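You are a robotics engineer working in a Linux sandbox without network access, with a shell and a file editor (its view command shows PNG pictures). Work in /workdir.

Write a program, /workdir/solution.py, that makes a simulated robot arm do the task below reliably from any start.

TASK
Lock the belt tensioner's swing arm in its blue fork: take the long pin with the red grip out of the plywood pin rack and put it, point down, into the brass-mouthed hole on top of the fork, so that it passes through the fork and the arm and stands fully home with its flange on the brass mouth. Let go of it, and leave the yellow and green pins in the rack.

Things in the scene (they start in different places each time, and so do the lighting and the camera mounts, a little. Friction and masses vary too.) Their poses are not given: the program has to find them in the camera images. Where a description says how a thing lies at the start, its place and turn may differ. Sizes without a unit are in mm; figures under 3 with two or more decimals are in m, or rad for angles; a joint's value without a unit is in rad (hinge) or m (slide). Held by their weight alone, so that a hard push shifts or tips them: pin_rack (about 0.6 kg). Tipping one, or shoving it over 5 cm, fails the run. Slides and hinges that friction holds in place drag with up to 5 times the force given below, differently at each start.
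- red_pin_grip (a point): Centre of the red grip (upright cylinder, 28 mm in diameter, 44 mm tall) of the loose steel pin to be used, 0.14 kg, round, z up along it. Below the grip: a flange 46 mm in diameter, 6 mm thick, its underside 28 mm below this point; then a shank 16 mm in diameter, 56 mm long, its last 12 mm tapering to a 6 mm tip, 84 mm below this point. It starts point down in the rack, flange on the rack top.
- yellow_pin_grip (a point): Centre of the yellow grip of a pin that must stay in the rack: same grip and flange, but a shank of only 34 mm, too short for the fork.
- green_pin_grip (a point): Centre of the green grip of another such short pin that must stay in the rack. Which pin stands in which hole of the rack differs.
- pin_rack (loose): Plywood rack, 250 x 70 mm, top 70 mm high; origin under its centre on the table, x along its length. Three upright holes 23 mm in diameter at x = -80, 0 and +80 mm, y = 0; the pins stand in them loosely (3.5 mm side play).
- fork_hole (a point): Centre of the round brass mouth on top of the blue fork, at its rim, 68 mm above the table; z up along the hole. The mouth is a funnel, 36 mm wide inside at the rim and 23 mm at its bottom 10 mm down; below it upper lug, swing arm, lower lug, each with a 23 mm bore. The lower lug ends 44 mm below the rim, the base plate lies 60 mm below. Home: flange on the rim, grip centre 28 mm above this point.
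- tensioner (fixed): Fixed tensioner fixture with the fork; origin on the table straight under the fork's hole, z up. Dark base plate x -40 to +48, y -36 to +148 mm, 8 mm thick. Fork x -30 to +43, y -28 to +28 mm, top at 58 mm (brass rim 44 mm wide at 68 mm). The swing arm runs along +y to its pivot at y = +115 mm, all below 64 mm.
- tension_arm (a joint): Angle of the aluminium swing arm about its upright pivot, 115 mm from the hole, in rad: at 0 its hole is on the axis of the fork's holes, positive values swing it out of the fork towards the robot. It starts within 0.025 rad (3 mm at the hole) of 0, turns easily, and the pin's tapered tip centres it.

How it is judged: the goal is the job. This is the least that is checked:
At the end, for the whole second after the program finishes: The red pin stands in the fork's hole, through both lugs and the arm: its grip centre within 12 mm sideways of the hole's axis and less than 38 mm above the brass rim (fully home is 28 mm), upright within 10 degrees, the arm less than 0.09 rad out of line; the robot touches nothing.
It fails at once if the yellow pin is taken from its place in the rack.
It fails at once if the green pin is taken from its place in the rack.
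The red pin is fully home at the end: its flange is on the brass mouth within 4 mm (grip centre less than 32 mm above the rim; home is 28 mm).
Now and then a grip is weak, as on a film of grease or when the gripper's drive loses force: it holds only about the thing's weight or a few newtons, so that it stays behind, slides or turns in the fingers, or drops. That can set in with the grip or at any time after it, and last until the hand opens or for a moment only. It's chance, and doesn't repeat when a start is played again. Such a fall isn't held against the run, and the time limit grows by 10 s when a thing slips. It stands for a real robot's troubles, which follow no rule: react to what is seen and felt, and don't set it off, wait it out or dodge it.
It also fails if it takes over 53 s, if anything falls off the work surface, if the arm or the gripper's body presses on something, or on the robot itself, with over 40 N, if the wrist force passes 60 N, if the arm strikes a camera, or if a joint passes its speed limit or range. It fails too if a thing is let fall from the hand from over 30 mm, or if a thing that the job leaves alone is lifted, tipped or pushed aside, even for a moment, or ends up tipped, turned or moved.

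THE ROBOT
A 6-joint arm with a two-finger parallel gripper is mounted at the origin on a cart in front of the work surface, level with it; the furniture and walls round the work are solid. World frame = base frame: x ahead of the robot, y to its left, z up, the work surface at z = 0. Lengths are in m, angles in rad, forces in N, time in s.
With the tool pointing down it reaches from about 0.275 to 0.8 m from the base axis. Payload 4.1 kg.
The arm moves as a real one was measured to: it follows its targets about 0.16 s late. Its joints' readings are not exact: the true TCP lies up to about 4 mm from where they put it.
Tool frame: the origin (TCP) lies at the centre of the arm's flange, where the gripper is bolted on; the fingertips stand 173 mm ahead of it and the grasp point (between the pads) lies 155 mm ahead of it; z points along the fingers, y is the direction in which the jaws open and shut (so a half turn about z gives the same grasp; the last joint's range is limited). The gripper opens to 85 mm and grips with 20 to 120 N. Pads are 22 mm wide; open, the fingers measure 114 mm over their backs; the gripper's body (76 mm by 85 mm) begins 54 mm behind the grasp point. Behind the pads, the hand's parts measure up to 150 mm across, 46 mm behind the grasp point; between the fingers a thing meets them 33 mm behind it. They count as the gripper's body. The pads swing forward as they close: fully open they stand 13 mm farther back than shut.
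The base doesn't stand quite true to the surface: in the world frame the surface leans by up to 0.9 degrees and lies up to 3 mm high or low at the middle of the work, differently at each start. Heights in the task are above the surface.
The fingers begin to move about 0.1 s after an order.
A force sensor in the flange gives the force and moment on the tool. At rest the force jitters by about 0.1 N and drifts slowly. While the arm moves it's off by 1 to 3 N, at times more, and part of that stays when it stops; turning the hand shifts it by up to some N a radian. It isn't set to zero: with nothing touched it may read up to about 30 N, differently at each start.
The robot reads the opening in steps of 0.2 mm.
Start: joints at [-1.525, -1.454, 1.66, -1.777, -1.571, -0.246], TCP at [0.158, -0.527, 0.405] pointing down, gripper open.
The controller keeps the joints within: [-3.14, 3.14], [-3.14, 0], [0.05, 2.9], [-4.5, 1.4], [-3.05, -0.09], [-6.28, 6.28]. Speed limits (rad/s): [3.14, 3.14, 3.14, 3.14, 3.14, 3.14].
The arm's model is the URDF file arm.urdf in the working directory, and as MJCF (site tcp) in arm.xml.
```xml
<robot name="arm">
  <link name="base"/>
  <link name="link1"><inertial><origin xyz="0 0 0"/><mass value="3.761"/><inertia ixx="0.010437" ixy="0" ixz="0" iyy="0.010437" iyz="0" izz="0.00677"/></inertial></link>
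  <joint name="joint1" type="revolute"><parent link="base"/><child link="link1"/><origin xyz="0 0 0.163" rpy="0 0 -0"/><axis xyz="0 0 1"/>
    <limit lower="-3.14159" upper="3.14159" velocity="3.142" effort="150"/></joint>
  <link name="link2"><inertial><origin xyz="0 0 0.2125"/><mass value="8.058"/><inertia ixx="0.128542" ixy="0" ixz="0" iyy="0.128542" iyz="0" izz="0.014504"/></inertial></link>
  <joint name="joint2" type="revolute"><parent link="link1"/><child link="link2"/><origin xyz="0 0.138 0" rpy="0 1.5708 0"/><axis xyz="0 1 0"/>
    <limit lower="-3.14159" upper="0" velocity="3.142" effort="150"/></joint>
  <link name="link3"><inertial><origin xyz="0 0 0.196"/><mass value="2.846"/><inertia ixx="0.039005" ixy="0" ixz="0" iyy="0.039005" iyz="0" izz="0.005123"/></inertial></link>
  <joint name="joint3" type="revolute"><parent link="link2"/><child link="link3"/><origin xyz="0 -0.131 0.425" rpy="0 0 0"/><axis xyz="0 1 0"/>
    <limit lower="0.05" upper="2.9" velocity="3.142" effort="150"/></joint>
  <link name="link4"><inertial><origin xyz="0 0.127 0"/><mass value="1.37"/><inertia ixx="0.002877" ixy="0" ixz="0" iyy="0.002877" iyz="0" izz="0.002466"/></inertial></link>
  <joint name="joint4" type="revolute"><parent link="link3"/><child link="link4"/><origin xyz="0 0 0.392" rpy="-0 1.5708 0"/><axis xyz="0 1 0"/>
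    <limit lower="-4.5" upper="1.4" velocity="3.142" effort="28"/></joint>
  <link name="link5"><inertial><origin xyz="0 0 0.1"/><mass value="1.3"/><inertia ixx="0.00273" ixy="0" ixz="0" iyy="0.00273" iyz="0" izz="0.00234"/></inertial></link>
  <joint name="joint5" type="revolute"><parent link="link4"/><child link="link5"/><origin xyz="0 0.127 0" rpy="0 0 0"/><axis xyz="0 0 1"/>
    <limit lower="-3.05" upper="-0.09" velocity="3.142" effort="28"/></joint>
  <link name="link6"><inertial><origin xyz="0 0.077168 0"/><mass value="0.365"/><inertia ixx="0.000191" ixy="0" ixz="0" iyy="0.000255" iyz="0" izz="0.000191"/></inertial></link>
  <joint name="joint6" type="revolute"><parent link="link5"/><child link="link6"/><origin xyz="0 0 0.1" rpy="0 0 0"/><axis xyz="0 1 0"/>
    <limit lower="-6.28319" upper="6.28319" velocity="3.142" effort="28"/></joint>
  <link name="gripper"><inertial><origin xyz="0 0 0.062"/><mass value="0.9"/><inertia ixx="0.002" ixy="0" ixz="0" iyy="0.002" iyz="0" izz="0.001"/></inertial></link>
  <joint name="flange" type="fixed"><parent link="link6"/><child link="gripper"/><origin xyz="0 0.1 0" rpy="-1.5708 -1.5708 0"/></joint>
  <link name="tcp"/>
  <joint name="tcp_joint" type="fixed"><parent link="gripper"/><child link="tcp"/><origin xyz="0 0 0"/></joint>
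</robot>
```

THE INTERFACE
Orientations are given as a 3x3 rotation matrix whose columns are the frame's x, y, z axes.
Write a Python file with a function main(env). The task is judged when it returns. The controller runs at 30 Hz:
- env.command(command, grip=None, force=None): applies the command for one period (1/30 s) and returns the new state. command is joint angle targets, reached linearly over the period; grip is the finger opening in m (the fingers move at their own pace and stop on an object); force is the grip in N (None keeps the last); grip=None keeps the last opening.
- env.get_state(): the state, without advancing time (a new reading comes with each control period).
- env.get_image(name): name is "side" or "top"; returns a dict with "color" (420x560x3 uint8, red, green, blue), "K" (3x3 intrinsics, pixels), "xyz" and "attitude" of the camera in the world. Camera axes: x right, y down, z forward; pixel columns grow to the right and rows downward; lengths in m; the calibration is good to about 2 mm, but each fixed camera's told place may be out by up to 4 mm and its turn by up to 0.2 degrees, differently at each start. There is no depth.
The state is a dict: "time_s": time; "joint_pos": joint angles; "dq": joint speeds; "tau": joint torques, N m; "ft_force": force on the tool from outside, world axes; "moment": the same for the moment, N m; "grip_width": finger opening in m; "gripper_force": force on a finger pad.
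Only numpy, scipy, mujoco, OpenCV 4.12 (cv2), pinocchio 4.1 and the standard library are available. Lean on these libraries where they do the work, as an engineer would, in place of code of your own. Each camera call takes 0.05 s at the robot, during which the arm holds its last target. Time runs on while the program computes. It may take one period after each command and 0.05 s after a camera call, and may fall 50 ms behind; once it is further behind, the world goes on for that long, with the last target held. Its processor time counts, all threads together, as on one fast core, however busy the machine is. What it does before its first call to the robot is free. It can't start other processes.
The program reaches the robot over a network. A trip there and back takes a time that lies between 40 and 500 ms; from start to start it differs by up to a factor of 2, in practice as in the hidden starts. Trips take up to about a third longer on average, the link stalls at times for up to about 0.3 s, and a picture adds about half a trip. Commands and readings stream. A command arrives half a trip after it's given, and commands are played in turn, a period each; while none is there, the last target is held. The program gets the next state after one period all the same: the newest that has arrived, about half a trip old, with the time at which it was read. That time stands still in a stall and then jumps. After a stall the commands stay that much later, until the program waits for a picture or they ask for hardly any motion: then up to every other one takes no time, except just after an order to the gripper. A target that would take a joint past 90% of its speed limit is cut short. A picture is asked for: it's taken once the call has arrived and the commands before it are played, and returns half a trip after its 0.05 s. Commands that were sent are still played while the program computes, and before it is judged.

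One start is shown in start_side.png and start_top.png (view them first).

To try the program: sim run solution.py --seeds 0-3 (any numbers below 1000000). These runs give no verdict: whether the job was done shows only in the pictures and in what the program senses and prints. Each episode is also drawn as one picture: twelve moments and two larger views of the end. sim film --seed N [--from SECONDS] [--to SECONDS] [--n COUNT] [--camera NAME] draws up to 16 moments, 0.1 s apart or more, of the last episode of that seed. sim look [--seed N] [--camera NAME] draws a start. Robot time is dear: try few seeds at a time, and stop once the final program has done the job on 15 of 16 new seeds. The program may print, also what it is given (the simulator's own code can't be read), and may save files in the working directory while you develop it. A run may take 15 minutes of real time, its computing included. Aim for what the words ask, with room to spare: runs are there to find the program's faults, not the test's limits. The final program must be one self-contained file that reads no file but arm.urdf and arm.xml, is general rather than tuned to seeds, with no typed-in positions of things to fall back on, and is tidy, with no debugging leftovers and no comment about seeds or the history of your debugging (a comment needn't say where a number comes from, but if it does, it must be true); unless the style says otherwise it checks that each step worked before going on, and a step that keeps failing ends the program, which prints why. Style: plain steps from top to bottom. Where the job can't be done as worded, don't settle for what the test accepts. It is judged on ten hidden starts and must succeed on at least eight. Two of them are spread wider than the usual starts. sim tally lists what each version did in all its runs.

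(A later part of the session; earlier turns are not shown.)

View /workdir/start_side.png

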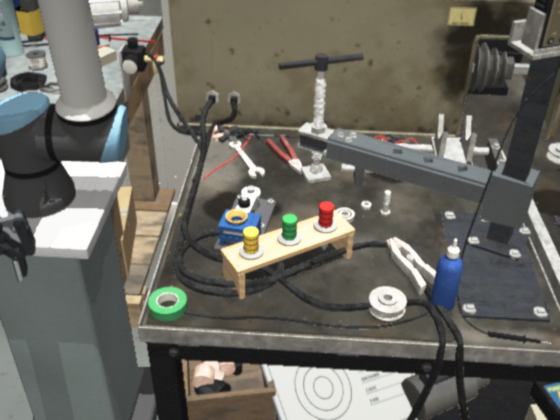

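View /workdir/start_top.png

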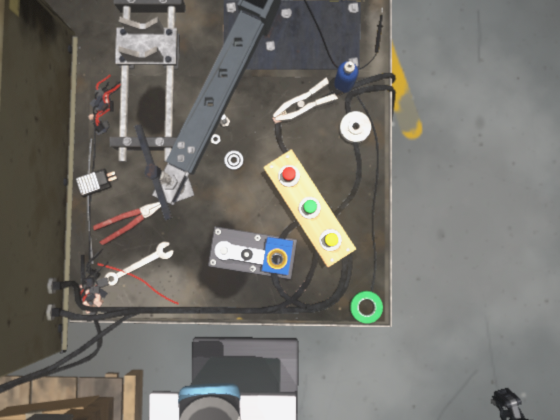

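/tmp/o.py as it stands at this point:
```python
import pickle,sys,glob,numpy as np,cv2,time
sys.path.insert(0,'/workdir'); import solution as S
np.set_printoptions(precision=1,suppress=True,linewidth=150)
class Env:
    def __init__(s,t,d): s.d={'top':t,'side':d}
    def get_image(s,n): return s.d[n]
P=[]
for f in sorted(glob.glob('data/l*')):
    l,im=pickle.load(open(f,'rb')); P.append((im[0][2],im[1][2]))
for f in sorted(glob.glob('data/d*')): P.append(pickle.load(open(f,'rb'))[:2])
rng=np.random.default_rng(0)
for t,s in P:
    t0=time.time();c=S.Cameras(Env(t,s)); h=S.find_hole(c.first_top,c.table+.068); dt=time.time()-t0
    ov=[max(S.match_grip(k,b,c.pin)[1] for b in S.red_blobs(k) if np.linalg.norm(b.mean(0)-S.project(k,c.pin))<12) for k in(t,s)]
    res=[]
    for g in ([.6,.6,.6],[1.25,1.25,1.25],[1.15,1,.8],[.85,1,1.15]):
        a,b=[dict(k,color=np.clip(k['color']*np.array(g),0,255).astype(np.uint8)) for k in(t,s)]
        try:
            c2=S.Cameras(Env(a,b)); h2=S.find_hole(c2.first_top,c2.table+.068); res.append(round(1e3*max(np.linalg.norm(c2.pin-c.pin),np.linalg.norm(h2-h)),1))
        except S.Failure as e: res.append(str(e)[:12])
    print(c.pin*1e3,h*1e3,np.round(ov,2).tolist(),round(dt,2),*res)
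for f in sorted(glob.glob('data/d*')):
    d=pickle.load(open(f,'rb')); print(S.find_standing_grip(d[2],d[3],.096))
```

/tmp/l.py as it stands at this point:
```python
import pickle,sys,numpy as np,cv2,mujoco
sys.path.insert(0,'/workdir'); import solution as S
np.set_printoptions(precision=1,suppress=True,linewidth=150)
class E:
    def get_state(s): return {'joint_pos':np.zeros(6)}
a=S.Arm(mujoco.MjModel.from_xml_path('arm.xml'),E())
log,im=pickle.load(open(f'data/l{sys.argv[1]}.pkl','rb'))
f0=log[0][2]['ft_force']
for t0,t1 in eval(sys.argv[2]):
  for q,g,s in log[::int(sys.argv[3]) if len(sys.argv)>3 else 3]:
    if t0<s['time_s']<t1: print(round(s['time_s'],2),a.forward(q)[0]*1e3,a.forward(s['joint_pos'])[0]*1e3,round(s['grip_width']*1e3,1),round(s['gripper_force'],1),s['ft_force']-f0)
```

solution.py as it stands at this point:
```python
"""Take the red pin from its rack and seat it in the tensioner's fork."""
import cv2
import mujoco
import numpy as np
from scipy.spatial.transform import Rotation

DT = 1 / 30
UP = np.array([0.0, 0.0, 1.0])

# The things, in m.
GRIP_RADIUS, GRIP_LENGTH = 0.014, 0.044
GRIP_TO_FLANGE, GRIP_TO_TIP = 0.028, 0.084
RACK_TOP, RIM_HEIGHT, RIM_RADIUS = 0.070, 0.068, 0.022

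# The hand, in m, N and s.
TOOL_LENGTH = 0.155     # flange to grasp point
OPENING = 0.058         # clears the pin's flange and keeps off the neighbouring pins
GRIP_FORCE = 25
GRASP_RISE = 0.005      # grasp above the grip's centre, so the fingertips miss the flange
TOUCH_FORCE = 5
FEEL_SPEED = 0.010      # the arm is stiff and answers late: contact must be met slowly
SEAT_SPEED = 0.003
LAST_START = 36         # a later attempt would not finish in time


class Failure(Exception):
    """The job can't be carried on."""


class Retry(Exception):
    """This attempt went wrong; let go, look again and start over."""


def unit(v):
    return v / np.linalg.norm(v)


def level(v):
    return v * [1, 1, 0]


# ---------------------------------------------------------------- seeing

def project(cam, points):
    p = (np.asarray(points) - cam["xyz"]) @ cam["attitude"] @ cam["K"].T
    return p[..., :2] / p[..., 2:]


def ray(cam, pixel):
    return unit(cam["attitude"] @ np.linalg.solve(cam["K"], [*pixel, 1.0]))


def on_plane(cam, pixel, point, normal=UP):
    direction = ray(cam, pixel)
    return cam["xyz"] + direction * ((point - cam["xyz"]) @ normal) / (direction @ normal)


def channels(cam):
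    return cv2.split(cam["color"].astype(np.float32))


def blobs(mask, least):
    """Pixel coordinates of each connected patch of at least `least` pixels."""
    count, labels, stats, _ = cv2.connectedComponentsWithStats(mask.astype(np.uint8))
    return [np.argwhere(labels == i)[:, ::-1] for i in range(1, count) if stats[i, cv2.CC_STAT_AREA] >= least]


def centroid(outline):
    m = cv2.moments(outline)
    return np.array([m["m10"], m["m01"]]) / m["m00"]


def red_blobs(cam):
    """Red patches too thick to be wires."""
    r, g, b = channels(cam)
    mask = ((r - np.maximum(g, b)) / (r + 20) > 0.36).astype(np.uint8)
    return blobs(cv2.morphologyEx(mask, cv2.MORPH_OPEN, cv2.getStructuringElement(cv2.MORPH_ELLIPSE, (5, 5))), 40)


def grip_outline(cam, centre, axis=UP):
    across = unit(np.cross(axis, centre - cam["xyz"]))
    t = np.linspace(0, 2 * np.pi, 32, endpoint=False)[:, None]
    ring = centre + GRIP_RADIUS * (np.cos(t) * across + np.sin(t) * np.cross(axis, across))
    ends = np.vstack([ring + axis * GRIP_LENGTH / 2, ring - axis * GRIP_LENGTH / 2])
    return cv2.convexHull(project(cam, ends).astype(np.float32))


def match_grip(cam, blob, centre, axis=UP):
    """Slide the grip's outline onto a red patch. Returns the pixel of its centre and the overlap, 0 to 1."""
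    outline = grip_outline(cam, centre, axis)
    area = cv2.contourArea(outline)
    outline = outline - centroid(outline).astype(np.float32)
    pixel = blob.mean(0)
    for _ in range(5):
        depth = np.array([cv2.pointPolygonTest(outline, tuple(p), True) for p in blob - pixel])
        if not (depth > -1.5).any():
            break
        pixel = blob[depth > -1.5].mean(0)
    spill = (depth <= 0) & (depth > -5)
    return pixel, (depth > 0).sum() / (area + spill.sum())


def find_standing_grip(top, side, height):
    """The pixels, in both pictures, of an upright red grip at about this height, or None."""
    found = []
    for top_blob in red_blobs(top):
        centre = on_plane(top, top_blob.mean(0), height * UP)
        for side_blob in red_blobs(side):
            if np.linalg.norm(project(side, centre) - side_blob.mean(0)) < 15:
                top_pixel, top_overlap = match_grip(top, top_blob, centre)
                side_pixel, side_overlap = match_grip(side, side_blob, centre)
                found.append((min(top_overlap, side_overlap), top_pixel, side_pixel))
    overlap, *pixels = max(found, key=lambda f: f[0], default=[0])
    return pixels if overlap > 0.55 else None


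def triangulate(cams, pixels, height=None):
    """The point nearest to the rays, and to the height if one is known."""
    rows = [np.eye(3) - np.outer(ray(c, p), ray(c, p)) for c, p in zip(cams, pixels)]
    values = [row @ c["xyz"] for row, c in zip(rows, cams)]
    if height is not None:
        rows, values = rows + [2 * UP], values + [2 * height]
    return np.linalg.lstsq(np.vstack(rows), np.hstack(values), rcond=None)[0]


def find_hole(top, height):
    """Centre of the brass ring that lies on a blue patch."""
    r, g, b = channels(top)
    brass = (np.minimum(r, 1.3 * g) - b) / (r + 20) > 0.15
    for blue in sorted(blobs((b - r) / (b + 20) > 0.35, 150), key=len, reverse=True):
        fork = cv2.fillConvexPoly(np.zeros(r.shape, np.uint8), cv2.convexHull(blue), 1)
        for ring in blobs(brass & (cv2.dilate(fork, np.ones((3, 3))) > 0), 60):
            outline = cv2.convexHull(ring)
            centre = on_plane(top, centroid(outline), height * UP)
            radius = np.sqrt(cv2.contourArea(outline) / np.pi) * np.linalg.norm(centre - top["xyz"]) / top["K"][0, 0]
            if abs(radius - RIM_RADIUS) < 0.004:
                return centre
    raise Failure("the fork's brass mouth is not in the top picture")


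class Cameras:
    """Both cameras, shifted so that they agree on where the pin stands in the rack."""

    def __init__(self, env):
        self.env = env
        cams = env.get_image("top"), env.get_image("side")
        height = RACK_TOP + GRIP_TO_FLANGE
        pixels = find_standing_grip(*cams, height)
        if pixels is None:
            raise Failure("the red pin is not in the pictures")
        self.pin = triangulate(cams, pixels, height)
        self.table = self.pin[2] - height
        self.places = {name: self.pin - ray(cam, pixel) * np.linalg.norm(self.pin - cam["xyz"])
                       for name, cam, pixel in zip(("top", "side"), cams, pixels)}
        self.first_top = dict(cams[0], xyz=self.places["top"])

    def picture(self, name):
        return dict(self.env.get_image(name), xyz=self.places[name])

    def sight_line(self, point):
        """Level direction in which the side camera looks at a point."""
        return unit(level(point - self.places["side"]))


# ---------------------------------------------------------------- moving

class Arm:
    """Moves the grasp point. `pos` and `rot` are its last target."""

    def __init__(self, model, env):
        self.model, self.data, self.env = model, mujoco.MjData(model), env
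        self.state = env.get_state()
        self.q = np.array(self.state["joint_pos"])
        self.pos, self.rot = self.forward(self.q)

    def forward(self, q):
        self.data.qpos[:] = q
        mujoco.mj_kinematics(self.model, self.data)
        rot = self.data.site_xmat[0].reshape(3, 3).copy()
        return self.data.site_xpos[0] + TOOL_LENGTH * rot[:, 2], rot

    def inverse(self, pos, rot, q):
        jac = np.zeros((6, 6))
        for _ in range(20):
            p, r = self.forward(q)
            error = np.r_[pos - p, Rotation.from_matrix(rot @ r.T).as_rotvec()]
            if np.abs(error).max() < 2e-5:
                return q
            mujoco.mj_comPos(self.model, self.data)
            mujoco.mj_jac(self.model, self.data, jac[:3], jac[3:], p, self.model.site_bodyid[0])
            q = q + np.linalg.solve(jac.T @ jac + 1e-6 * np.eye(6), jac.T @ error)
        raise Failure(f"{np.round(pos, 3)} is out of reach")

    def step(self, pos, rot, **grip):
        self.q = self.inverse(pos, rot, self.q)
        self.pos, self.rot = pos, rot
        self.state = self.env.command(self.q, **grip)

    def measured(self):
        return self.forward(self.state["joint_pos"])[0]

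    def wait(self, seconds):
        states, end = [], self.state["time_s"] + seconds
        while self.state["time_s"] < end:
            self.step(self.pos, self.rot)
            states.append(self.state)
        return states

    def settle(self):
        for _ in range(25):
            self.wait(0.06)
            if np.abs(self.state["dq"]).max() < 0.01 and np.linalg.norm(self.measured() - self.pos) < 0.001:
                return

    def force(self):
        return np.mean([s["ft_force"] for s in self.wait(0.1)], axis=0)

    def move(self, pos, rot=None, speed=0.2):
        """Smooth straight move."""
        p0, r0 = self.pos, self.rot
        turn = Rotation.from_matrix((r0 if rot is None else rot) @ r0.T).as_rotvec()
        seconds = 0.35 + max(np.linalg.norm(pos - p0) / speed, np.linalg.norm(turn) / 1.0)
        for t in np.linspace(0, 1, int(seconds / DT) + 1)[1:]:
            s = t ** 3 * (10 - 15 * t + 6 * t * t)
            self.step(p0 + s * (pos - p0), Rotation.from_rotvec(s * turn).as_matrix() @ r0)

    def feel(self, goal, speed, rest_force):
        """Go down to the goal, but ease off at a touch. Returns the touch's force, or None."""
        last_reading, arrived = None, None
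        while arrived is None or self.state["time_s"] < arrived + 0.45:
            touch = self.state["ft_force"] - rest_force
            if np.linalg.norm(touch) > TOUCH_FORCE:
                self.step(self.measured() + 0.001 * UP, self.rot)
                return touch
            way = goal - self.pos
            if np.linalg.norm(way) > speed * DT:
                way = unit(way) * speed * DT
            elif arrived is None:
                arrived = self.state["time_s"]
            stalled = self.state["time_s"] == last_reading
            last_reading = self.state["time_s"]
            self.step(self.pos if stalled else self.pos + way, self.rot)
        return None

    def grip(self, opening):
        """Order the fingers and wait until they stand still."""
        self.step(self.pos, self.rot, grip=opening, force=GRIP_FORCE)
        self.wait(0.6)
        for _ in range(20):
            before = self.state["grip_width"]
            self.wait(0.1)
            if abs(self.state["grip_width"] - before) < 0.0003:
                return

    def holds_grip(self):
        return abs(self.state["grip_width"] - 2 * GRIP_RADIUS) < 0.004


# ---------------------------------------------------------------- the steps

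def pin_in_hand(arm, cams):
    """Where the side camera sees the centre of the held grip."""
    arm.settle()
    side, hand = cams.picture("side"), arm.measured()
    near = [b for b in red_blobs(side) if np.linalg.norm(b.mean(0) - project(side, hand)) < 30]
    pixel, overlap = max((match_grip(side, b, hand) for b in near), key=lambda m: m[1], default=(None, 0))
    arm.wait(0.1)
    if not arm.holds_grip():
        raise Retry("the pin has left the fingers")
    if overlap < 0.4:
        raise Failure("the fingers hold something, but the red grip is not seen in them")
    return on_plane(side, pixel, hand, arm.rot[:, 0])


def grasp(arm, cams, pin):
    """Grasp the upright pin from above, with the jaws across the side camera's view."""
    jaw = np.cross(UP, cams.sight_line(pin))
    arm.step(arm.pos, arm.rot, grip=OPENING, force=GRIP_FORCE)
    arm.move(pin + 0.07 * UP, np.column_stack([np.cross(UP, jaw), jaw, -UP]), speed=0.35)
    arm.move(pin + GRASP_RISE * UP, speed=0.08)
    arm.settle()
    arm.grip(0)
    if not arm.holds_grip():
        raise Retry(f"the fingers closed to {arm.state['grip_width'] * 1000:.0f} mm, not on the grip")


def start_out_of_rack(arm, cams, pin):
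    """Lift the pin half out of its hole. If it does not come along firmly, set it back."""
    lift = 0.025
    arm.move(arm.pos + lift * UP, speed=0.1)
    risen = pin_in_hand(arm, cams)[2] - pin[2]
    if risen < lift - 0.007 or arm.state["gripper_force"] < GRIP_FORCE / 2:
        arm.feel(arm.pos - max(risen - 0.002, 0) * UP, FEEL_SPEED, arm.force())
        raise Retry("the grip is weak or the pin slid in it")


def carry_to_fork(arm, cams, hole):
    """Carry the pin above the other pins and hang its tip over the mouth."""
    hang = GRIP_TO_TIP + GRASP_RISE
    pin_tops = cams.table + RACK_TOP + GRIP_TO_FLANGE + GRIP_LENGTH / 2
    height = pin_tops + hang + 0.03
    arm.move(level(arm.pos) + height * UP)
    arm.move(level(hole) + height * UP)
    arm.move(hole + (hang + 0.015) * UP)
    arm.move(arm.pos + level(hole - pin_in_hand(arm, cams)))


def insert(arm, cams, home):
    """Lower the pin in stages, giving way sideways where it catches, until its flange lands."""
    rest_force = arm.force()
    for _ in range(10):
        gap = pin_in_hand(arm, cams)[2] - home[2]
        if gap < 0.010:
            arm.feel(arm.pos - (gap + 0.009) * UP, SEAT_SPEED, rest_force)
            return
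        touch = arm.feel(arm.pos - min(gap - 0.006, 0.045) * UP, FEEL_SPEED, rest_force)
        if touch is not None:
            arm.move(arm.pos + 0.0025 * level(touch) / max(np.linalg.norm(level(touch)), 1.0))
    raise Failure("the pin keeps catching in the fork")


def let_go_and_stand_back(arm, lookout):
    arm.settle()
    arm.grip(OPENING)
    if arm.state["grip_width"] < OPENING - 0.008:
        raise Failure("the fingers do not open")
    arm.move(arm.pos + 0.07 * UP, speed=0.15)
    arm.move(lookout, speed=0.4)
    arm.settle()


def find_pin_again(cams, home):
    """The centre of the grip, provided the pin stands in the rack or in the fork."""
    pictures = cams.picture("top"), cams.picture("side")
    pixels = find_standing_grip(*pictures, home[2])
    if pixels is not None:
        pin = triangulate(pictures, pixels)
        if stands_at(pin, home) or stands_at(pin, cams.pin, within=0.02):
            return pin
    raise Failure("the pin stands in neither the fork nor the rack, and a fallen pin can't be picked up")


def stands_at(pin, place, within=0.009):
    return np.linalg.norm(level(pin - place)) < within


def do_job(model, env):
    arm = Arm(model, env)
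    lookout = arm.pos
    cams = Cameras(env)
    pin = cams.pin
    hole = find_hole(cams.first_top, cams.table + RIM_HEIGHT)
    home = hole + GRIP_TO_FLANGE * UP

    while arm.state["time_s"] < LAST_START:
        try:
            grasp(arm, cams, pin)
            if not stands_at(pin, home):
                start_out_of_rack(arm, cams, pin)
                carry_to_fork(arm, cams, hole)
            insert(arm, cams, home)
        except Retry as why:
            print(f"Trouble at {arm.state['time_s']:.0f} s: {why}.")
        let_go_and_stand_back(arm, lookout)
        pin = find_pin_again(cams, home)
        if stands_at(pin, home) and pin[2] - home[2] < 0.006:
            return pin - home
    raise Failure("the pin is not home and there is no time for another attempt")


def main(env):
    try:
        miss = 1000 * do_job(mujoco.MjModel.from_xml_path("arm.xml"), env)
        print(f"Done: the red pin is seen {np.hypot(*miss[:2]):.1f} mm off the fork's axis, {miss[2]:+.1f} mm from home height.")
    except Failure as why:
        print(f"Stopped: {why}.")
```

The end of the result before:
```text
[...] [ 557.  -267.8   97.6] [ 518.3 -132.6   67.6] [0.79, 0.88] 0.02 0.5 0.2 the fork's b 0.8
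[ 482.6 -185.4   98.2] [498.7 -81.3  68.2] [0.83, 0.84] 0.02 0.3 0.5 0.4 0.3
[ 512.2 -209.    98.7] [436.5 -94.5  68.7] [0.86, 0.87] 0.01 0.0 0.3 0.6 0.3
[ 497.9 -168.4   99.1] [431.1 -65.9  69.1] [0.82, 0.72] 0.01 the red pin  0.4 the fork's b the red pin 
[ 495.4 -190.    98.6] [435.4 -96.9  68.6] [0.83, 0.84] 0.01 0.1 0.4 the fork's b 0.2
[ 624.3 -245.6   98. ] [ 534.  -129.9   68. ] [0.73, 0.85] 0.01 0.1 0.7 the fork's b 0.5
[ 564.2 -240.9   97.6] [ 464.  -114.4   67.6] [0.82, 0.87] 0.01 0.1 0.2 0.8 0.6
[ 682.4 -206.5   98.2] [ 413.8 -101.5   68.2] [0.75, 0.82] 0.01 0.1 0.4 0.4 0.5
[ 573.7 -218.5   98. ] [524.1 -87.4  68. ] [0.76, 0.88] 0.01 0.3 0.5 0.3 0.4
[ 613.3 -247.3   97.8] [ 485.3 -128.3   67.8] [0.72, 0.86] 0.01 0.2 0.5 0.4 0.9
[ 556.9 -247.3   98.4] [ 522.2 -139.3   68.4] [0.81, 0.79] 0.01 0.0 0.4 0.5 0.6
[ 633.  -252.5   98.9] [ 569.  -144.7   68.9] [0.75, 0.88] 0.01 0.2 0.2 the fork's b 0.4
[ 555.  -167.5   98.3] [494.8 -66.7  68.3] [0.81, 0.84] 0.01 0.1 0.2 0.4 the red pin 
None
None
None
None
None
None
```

```bash
cd /workdir; python3 - <<'E'
s=open('solution.py').read()
def rep(a,b):
    global s
    assert s.count(a)==1,a
    s=s.replace(a,b)
rep('''    return cv2.split(cam["color"].astype(np.float32))
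''','''    """Red, green and blue, balanced so that the mostly grey workshop comes out mid grey."""
    grey = np.median(cam["color"][::4, ::4], axis=(0, 1))
    return cv2.split((cam["color"] * (100 / grey)).astype(np.float32))
''')
rep(s[s.index('    """Red patches too thick'):s.index("def grip_outline")],'''    """Red patches too thick to be wires, cut out at several strengths of red."""
    r, g, b = channels(cam)
    redness = (r - np.maximum(g, b)) / (r + 20)
    redness = cv2.morphologyEx(redness, cv2.MORPH_OPEN, cv2.getStructuringElement(cv2.MORPH_ELLIPSE, (5, 5)))
    return [blob for least in (0.18, 0.26, 0.36) for blob in blobs(redness > least, 60)]


''')
rep('''    for blue in sorted(blobs((b - r) / (b + 20) > 0.35, 150), key=len, reverse=True):''','''    for blue in blobs((b - r) / (b + 20) > 0.28, 150):''')
rep("(r + 20) > 0.15","(r + 20) > 0.12")
open('solution.py','w').write(s)
E
python3 /tmp/o.py; cat > /tmp/o2.py <<'E'
import pickle,sys,glob,numpy as np,cv2,mujoco
sys.path.insert(0,'/workdir'); import solution as S
np.set_printoptions(precision=1,suppress=True,linewidth=170)
class Env:
    def __init__(s,t,d): s.d={'top':t,'side':d}
    def get_image(s,n): return s.d[n]
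    def get_state(s): return {'joint_pos':np.zeros(6)}
a=S.Arm(mujoco.MjModel.from_xml_path('arm.xml'),Env(0,0))
for f in sorted(glob.glob('data/l*')):
    l,im=pickle.load(open(f,'rb')); c=S.Cameras(Env(im[0][2],im[1][2])); h=S.find_hole(c.first_top,c.table+.068)
    out=[]
    for n,i,k in im[2:-2]:
        if n!='side' or abs(l[i-1][2]['grip_width']-.028)>.004: continue
        k=dict(k,xyz=c.places['side']); hand,R=a.forward(l[i-1][2]['joint_pos'])
        px,ov=max((S.match_grip(k,b,hand) for b in S.red_blobs(k) if np.linalg.norm(b.mean(0)-S.project(k,hand))<30),key=lambda m:m[1])
        out+= [((S.on_plane(k,px,hand,R[:,0])-hand)*1e3)[[0,2]],round(ov,2)]
    c.env=Env(im[-2][2],im[-1][2])
    try: e=(S.find_pin_again(c,h+.028*S.UP)-h-.028*S.UP)*1e3
    except Exception as x: e='-'
    print(*out,'end',e)
E
python3 /tmp/o2.py
```

```text
[ 611.9 -236.    98.8] [ 474.1 -103.1   68.8] [0.79, 0.92] 0.12 0.1 0.6 0.1 0.1
[ 589.1 -139.6   97.6] [449.6 -63.4  67.6] [0.88, 0.92] 0.11 0.0 0.5 0.4 0.0
[ 597.  -232.6   98.6] [476.  -79.   68.6] [0.81, 0.89] 0.12 0.0 0.6 0.2 0.1
[ 589.6 -134.9   97.9] [463.9 -59.7  67.9] [0.84, 0.93] 0.1 0.0 0.3 0.1 0.0
[ 431.4 -170.1   98.3] [502.  -88.8  68.3] [0.9, 0.93] 0.09 0.0 0.3 0.1 0.1
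[ 482.4 -237.4   97.6] [442.5 -81.3  67.6] [0.86, 0.88] 0.1 0.0 0.5 0.5 0.0
[ 666.4 -215.8   98.7] [ 529.7 -100.5   68.7] [0.85, 0.93] 0.11 0.0 0.2 0.1 0.0
[ 538.3 -209.4   98.4] [ 549.3 -101.4   68.4] [0.92, 0.88] 0.1 0.0 0.3 0.2 0.0
[ 556.9 -268.    97.6] [ 518.5 -132.6   67.6] [0.9, 0.87] 0.1 0.1 0.7 0.4 0.2
[ 482.4 -185.6   98.2] [498.7 -81.2  68.2] [0.89, 0.89] 0.09 0.1 0.5 0.3 0.0
[ 512.5 -209.1   98.7] [436.4 -94.2  68.7] [0.9, 0.9] 0.09 0.0 0.1 0.0 0.0
[ 498.5 -168.9   98.8] [432.  -66.5  68.8] [0.88, 0.93] 0.09 0.0 0.4 0.3 0.0
[ 495.5 -190.2   98.5] [435.4 -97.2  68.5] [0.9, 0.91] 0.08 0.0 0.2 0.1 0.0
[ 624.  -244.8   97.9] [ 534.4 -129.9   67.9] [0.88, 0.91] 0.11 0.1 0.6 0.3 0.0
[ 564.  -240.9   97.6] [ 464.2 -114.3   67.6] [0.9, 0.9] 0.13 0.0 0.4 0.3 0.0
[ 682.4 -206.3   98.2] [ 413.9 -101.4   68.2] [0.89, 0.87] 0.11 0.1 0.5 0.2 0.1
[ 573.6 -218.6   98. ] [524.1 -87.1  68. ] [0.85, 0.94] 0.1 0.0 0.4 0.2 0.0
[ 613.1 -247.    97.8] [ 485.6 -128.4   67.8] [0.85, 0.93] 0.1 0.0 0.3 0.2 0.0
[ 557.  -247.6   98.2] [ 522.3 -139.7   68.2] [0.89, 0.87] 0.11 0.0 0.2 0.1 0.1
[ 632.8 -252.5   98.8] [ 569.2 -144.9   68.8] [0.88, 0.94] 0.11 0.1 0.5 0.2 0.0
[ 555.3 -167.6   98.3] [495.  -66.8  68.3] [0.9, 0.89] 0.09 0.1 0.5 0.2 0.1
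None
None
None
None
None
None
[-1.7 -7.4] 0.96 [-3. -7.] 0.97 [-3.5 -6.3] 0.99 end [ 0.3 -1.2  0.1]
[-2.8 -6. ] 0.94 [-4.  -7.8] 0.86 [-4.5 -6.8] 0.96 end [ 0.3  0.2 -4.2]
[-3.4 -6.6] 0.94 [-4.8 -6.7] 0.95 [-5.2 -7.7] 0.89 end [-0.3  1.  -3.2]
[-0.4 -6.6] 0.94 [-1.6 -7.1] 0.96 [-1.8 -8.5] 0.91 end [ 0.4 -0.4 -1.4]
[-4.6 -5.5] 0.96 [-4.7 -6.4] 0.92 [-4.9 -6.2] 0.92 end [ 0.2  0.1 -0.5]
[-1.8 -6.6] 0.9 [-2.6 -7.1] 0.89 [-2.5 -6.2] 0.93 end [-0.1 -0.2  2.2]
[-1.6 -6.8] 0.93 [-2.9 -5.1] 0.89 [-3.8 -7.3] 0.97 end [-0.4  0.5 -3.5]
[ 1.1 -4.1] 0.93 [ 0.5 -4.9] 0.92 [ 0.5 -4. ] 0.97 [-0.3 -3. ] 0.93 end [ 1.   0.5 -0.5]
[-4.5 -7.6] 0.9 [-5.7 -7. ] 0.97 [-5.6 -6.9] 0.95 end [-0.4  0.1  0.4]
[ -2.1 -30.6] 0.91 end -
[-0.5 -4.1] 0.95 [ 0.1 -4.6] 0.95 [-0.8 -4.8] 0.95 [-1.2 -3.6] 0.92 end [0.3 0.2 0.5]
[-2. -7.] 0.89 [-2.3 -7.2] 0.9 [-2.5 -6.8] 0.9 end [-1.2  0.2  1.2]
[-2.1 -6.6] 0.92 [-2.2 -6.4] 0.95 [-2.7 -6.2] 0.95 end [-0.2  0.4  1.4]
[-1.6 -5.3] 0.93 [-2.2 -5.2] 0.89 [-2.5 -5.1] 0.9 end [-1.6  1.5  0.4]
[-1.2 -7.9] 0.96 [-1.  -7.7] 0.98 [-2.  -7.6] 0.95 [-1.9 -8.2] 0.93 end [ 0.2  0.  -0.4]
```

```bash
cd /workdir; for m in a b c; do cat > fault_$m.py <<E
exec(open('/workdir/dev.py').read())
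MODE='$m'
fh,ph,ins,fe=S['find_hole'],S['pin_in_hand'],S['insert'],S['Arm'].feel
n=[0]
def feel(a,g,v,r):
    t=fe(a,g,v,r); print('feel',round(a.state['time_s'],1),v,t,(a.pos-g)*1e3); return t
S['Arm'].feel=feel
if MODE=='a': S['find_hole']=lambda *a: fh(*a)+[0.003,0.007,0]
if MODE=='b':
    def p(*a):
        n[0]+=1; return ph(*a)+[0,0,0.018*(n[0]==4)]
    S['pin_in_hand']=p
if MODE=='c':
    def i(arm,*a):
        if not n[0]:
            n[0]=1; arm.step(arm.pos,arm.rot,grip=0.033); arm.wait(0.4); arm.step(arm.pos,arm.rot,grip=0)
        return ins(arm,*a)
    S['insert']=i
E
done; sim run fault_a.py --seeds 30; sim run fault_b.py --seeds 5;  sim run fault_c.py --seeds 32
```

```text
seed 30: ran (30.16 s, 0.12 s of it while the program computed)
  peaks (forces smoothed over 0.04 s; joint_speed as a share of its limit): {'wrist_N': 15.73, 'joint_speed': 0.42}
  printed:
    feel 15.2 0.01 [-0.912 -4.173  2.643] [-0.014 -0.432 11.08 ]
    feel 20.1 0.01 None [0. 0. 0.]
    feel 23.6 0.003 [-2.683 -2.258  4.673] [-0.085 -0.226  7.536]
    Done: the red pin is seen 4.3 mm off the fork's axis, -4.6 mm from home height.
    log 4114165
seed 30 drawn, picture: /workdir/pics/film_28_30.png
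1 run
seed 5: ran (28.5 s, 0.16 s of it while the program computed)
  peaks (forces smoothed over 0.04 s; joint_speed as a share of its limit): {'wrist_N': 42.02, 'joint_speed': 0.41}
  printed:
    feel 17.1 0.01 None [0. 0. 0.]
    feel 20.4 0.01 [-1.94  -0.208  8.648] [-0.043  0.012 13.154]
    feel 22.2 0.003 [-0.843 -0.274  4.934] [ 0.056 -0.04  10.673]
    Done: the red pin is seen 1.3 mm off the fork's axis, +1.7 mm from home height.
    log 4358562
seed 5 drawn, picture: /workdir/pics/film_29_5.png
1 run
seed 32: ran (16.97 s, 0.18 s of it while the program computed)
  peaks (forces smoothed over 0.04 s; joint_speed as a share of its limit): {'wrist_N': 3.34, 'joint_speed': 0.38}
  printed:
    Trouble at 11 s: the pin has left the fingers.
    Stopped: the pin stands in neither the fork nor the rack, and a fallen pin can't be picked up.
    log 4431429
seed 32 drawn, picture: /workdir/pics/film_30_32.png
1 run
```

```bash
cd /workdir; sim film --seed 32 --from 10 --to 13 --n 12
```

View /workdir/pics/film_30_32.png

```text
picture: /workdir/pics/part_1_32.png
```

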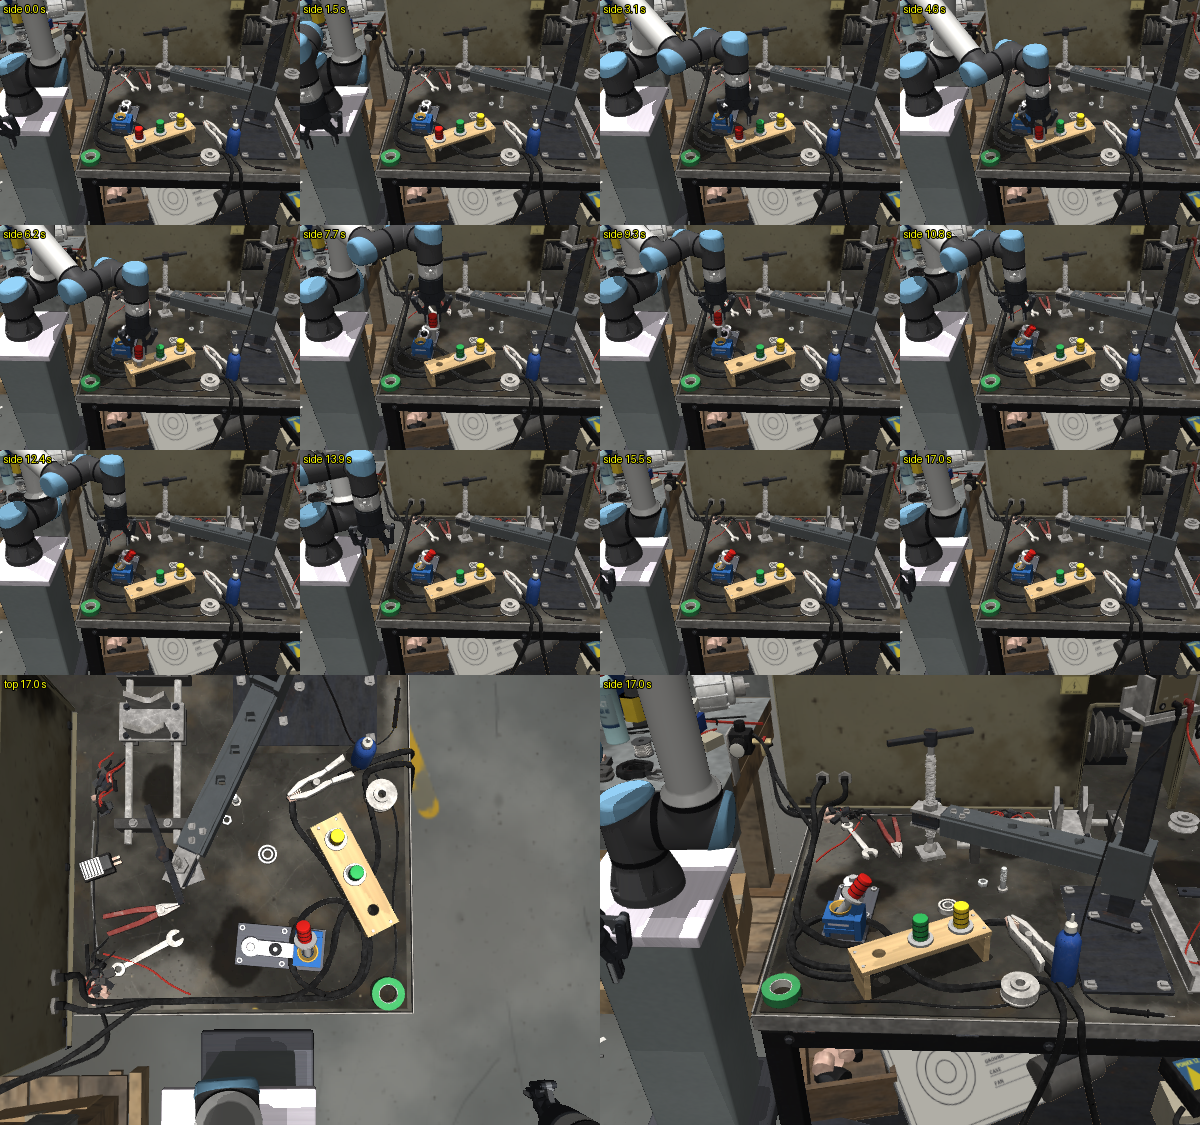

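View /workdir/pics/part_1_32.png

```bash
cd /workdir; python3 /tmp/l.py 4431429 "[(8.5,11.5)]" 2; cat > /tmp/o3.py <<'E'
exec(open('/tmp/o2.py').read().split('for f in')[0])
l,im=pickle.load(open('data/l4431429.pkl','rb')); c=S.Cameras(Env(im[0][2],im[1][2])); h=S.find_hole(c.first_top,c.table+.068)
c.env=Env(im[-2][2],im[-1][2]); t,s=c.picture('top'),c.picture('side')
px=[min(S.red_blobs(k),key=lambda b:np.linalg.norm(b.mean(0)-S.project(k,h+.05*S.UP))).mean(0) for k in (t,s)]
print(h*1e3,(S.triangulate((t,s),px)-h)*1e3)
E
python3 /tmp/o3.py
```

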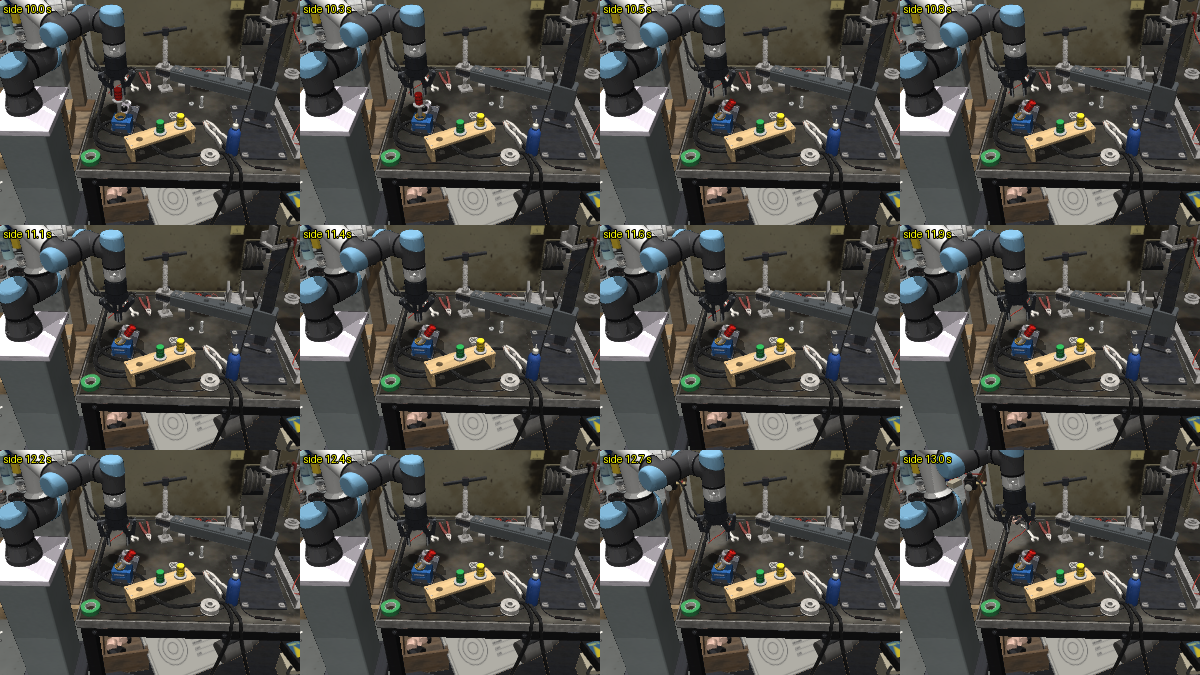

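```text
8.53 [ 432.4 -134.1  176.3] [ 432.8 -134.5  236.1] 27.4 24.7 [-0.6 -0.4  0.4]
8.6 [ 432.4 -134.1  173. ] [ 432.7 -134.4  230.8] 27.4 24.7 [-0.9 -0.3  0.3]
8.67 [ 432.4 -134.1  172.4] [ 432.7 -134.3  222.6] 27.4 24.7 [-0.2 -1.1 -0.3]
8.72 [ 432.4 -134.1  172.4] [ 432.7 -134.3  213.6] 27.4 24.7 [-0.6 -0.1 -0.1]
8.8 [ 432.4 -134.1  172.4] [ 432.7 -134.3  201.1] 27.4 24.7 [-1.2 -0.8 -1. ]
8.87 [ 432.4 -134.1  172.4] [ 432.5 -134.2  190.7] 27.4 24.7 [-0.5 -1.2 -0.9]
8.92 [ 432.4 -134.1  172.4] [ 432.4 -134.1  184.3] 27.4 24.7 [-1.  -0.5 -1.9]
9.0 [ 432.4 -134.1  172.4] [ 432.3 -134.1  177.2] 27.4 24.7 [-0.5 -0.  -1.2]
9.07 [ 432.4 -134.1  172.4] [ 432.3 -134.1  174.4] 27.4 24.7 [-0.6 -0.2 -1.3]
9.12 [ 432.4 -134.1  172.4] [ 432.3 -134.1  173.5] 27.4 24.7 [-0.6  0.  -0.7]
9.19 [ 432.4 -134.1  172.4] [ 432.3 -134.1  172.8] 27.4 24.7 [-0.8 -0.1 -1. ]
9.27 [ 432.4 -134.1  172.4] [ 432.4 -134.1  172.5] 27.4 24.7 [-0.9 -0.3 -0.5]
9.64 [ 432.4 -134.1  172.4] [ 432.4 -134.1  172.3] 27.4 24.7 [-1.  -0.4 -0.6]
9.7 [ 432.6 -134.1  172.4] [ 432.4 -134.1  172.3] 27.4 24.7 [-0.9 -0.4 -0.6]
9.78 [ 433.  -134.1  172.4] [ 432.4 -134.1  172.3] 27.4 24.7 [-0.8 -0.5 -0.5]
9.85 [ 433.4 -134.1  172.4] [ 432.4 -134.1  172.3] 27.4 24.7 [-0.7 -0.6 -0.6]
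9.92 [ 433.6 -134.   172.4] [ 432.4 -134.1  172.3] 27.4 24.7 [-0.8 -0.5 -0.5]
9.97 [ 433.6 -134.   172.4] [ 432.5 -134.1  172.3] 27.4 24.7 [-0.7 -0.3 -0.5]
10.05 [ 433.6 -134.   172.4] [ 432.7 -134.1  172.3] 27.4 24.7 [-0.6 -0.2 -0.4]
10.1 [ 433.6 -134.   172.4] [ 432.9 -134.   172.3] 27.4 24.7 [-1.2 -0.  -0.6]
10.1 [ 433.6 -134.   172.4] [ 432.9 -134.   172.3] 27.4 24.7 [-1.2 -0.  -0.6]
10.1 [ 433.6 -134.   172.4] [ 432.9 -134.   172.3] 27.4 24.7 [-1.2 -0.  -0.6]
10.32 [ 433.6 -134.   172.4] [ 433.5 -134.   172.4] 32.9 0.0 [-0.8  0.1  0.4]
10.38 [ 433.6 -134.   172.4] [ 433.6 -134.   172.4] 33.1 0.0 [-0.8  0.1  0.2]
10.45 [ 433.6 -134.   172.4] [ 433.6 -134.   172.4] 33.1 0.0 [-0.7 -0.2  0.2]
10.52 [ 433.6 -134.   172.4] [ 433.6 -134.   172.4] 33.1 0.0 [-0.6  0.1  0.3]
10.57 [ 433.6 -134.   172.4] [ 433.6 -134.   172.4] 33.1 0.0 [-0.6  0.   0.3]
11.13 [ 433.6 -134.   172.4] [ 433.6 -134.   172.4] 0.0 0.0 [-0.6 -0.   0.4]
11.21 [ 433.6 -134.   172.4] [ 433.6 -134.   172.4] 0.0 0.0 [-0.8 -0.2  0.5]
11.28 [ 433.6 -134.   172.4] [ 433.6 -134.   172.4] 0.0 0.0 [-0.7 -0.2  0.1]
11.33 [ 433.6 -134.   172.4] [ 433.6 -134.   172.4] 0.0 0.0 [-0.7 -0.3  0.1]
11.41 [ 433.6 -134.   172.4] [ 433.6 -134.   172.4] 0.0 0.0 [-0.7 -0.3  0.4]
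11.47 [ 433.6 -134.   172.4] [ 433.6 -134.   172.4] 0.0 0.0 [-0.9 -0.2  0.2]
[ 432.4 -134.1   68.4] [39.7  7.8 40.4]
```

```bash
cd /workdir; python3 - <<'E'
s=open('solution.py').read()
def rep(a,b):
    global s
    assert s.count(a)==1,a
    s=s.replace(a,b)
rep('''def triangulate(''','''def find_leaning_grip(top, side, hole):
    """The centre of a red grip whose pin leans in the fork's mouth, or None."""
    found = []
    for top_blob in red_blobs(top):
        for side_blob in red_blobs(side):
            centre = triangulate((top, side), (top_blob.mean(0), side_blob.mean(0)))
            axis = unit(centre - hole + 0.02 * UP)
            if np.linalg.norm(centre - hole) < GRIP_TO_TIP and centre[2] - hole[2] > 0.025:
                overlap = min(match_grip(top, top_blob, centre, axis)[1], match_grip(side, side_blob, centre, axis)[1])
                found.append((overlap, centre))
    overlap, centre = max(found, key=lambda f: f[0], default=(0, None))
    return centre if overlap > 0.55 else None


def triangulate(''')
rep('''OPENING = 0.058 ''','''FULL_OPENING = 0.085
OPENING = 0.058 ''')
rep('"""Go down to the goal, but','"""Go slowly to the goal, but')
rep('''def pin_in_hand(''','''def hand_down(jaw):
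    return np.column_stack([np.cross(UP, jaw), jaw, -UP])


def stands_at(pin, place, within=0.009):
    return np.linalg.norm(level(pin - place)) < within


def pin_in_hand(''')
rep('''def stands_at(pin, place, within=0.009):
    return np.linalg.norm(level(pin - place)) < within


def do_job''','def do_job')
rep('''    jaw = np.cross(UP, cams.sight_line(pin))
''','')
rep("np.column_stack([np.cross(UP, jaw), jaw, -UP]), speed","hand_down(np.cross(UP, cams.sight_line(pin))), speed")
rep("hang its tip over the mouth","dip its tip into the mouth")
rep('''    arm.move(hole + (hang + 0.015) * UP)
    arm.move(arm.pos + level(hole - pin_in_hand(arm, cams)))
''','''    arm.move(hole + (hang + 0.015) * UP)
    tip = pin_in_hand(arm, cams) - GRIP_TO_TIP * UP
    arm.move(arm.pos + hole - 0.004 * UP - tip, speed=0.05)
    arm.settle()
''')
rep("def insert(arm, cams, home):",'''def push_upright(arm, pin, hole):
    """Push a pin that leans in the mouth upright with one finger, so that it slides in."""
    lean = unit(level(pin - hole))
    beside = pin - 0.010 * lean + 0.004 * UP
    arm.step(arm.pos, arm.rot, grip=FULL_OPENING)
    arm.move(beside + 0.06 * UP, hand_down(lean if lean @ arm.rot[:, 1] > 0 else -lean), speed=0.35)
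    arm.move(beside + 0.025 * UP, speed=0.1)
    arm.settle()
    rest_force = arm.force()
    if arm.feel(beside, FEEL_SPEED, rest_force) is not None:
        raise Retry("there is no room for a finger beside the leaning pin")
    arm.feel(level(hole) - (FULL_OPENING / 2 - GRIP_RADIUS) * lean + beside[2] * UP, FEEL_SPEED, rest_force)


def insert(arm, cams, home):''')
rep(s[s.index("def let_go_and"):s.index("def main")],'''def let_go(arm):
    arm.settle()
    arm.grip(OPENING)
    if arm.state["grip_width"] < OPENING - 0.008:
        raise Failure("the fingers do not open")


def stand_back(arm, lookout):
    arm.move(arm.pos + 0.07 * UP, speed=0.15)
    arm.move(lookout, speed=0.4)
    arm.settle()


def find_pin_again(cams, hole):
    """Where the pin is now ("rack", "fork" or "leaning") and the centre of its grip."""
    pictures = cams.picture("top"), cams.picture("side")
    pixels = find_standing_grip(*pictures, hole[2] + GRIP_TO_FLANGE)
    if pixels is not None:
        pin = triangulate(pictures, pixels)
        if stands_at(pin, hole):
            return "fork", pin
        if stands_at(pin, cams.pin, within=0.02):
            return "rack", pin
    pin = find_leaning_grip(*pictures, hole)
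    if pin is None:
        raise Failure("the pin is in neither the fork nor the rack; this program can't pick up a fallen pin")
    return ("fork" if stands_at(pin, hole) else "leaning"), pin


def do_job(model, env):
    arm = Arm(model, env)
    lookout = arm.pos
    cams = Cameras(env)
    hole = find_hole(cams.first_top, cams.table + RIM_HEIGHT)
    home = hole + GRIP_TO_FLANGE * UP
    place, pin = "rack", cams.pin

    while arm.state["time_s"] < LAST_START:
        try:
            if place == "rack":
                grasp(arm, cams, pin)
                start_out_of_rack(arm, cams, pin)
                carry_to_fork(arm, cams, hole)
                insert(arm, cams, home)
            elif place == "fork":
                grasp(arm, cams, pin)
                insert(arm, cams, home)
            else:
                push_upright(arm, pin, hole)
        except Retry as why:
            print(f"Trouble at {arm.state['time_s']:.0f} s: {why}.")
        if place != "leaning":
            let_go(arm)
        stand_back(arm, lookout)
        place, pin = find_pin_again(cams, hole)
        if place == "fork" and pin[2] - home[2] < 0.006:
            return pin - home
        print(f"The pin is not home ({place}).")
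    raise Failure("there is no time for another attempt")


''')
rep('''        print(f"Done: the red pin is seen {np.hypot(*miss[:2]):.1f} mm off the fork's axis, {miss[2]:+.1f} mm from home height.")''','''        print(f"Done: pin seen {np.hypot(*miss[:2]):.1f} mm off the fork's axis, {miss[2]:+.1f} mm from home height.")''')
open('solution.py','w').write(s)
E
cat > fault_c.py <<'E'
exec(open('/workdir/dev.py').read())
ph,fe,ct=S['pin_in_hand'],S['Arm'].feel,S['find_pin_again']
n=[0]
def feel(a,g,v,r):
    t=fe(a,g,v,r); print('feel',round(a.state['time_s'],1),v,t,(a.pos-g)*1e3); return t
S['Arm'].feel=feel
def p(arm,c):
    n[0]+=1; r=ph(arm,c)
    if n[0]==2:
        arm.move(arm.pos+[0.003,0.002,0]); arm.step(arm.pos,arm.rot,grip=0.033); arm.wait(0.6); arm.step(arm.pos,arm.rot,grip=0)
    return r
S['pin_in_hand']=p
def f(c,h):
    r=ct(c,h); print(r[0],(r[1]-h)*1e3); return r
S['find_pin_again']=f
E
sim run fault_c.py --seeds 32-34
```

```text
seed 32: ran (18.3 s, 0.19 s of it while the program computed)
  peaks (forces smoothed over 0.04 s; joint_speed as a share of its limit): {'wrist_N': 3.34, 'joint_speed': 0.37}
  printed:
    Trouble at 12 s: the pin has left the fingers.
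    fork [-1.126  0.48  26.903]
    Done: pin seen 1.2 mm off the fork's axis, -1.1 mm from home height.
    log 4431429
seed 33: ran (18.45 s, 0.17 s of it while the program computed)
  peaks (forces smoothed over 0.04 s; joint_speed as a share of its limit): {'wrist_N': 3.3, 'joint_speed': 0.4}
  printed:
    Trouble at 12 s: the pin has left the fingers.
    fork [-1.535  1.57  27.577]
    Done: pin seen 2.2 mm off the fork's axis, -0.4 mm from home height.
    log 4761737
seed 34: ran (19.14 s, 0.16 s of it while the program computed)
  peaks (forces smoothed over 0.04 s; joint_speed as a share of its limit): {'wrist_N': 3.45, 'joint_speed': 0.38}
  printed:
    Trouble at 13 s: the pin has left the fingers.
    fork [ 0.754  3.429 27.121]
    Done: pin seen 3.5 mm off the fork's axis, -0.9 mm from home height.
    log 4661192
seed 32 drawn, picture: /workdir/pics/film_33_32.png
seed 33 drawn, picture: /workdir/pics/film_33_33.png
seed 34 drawn, picture: /workdir/pics/film_33_34.png
3 run
```

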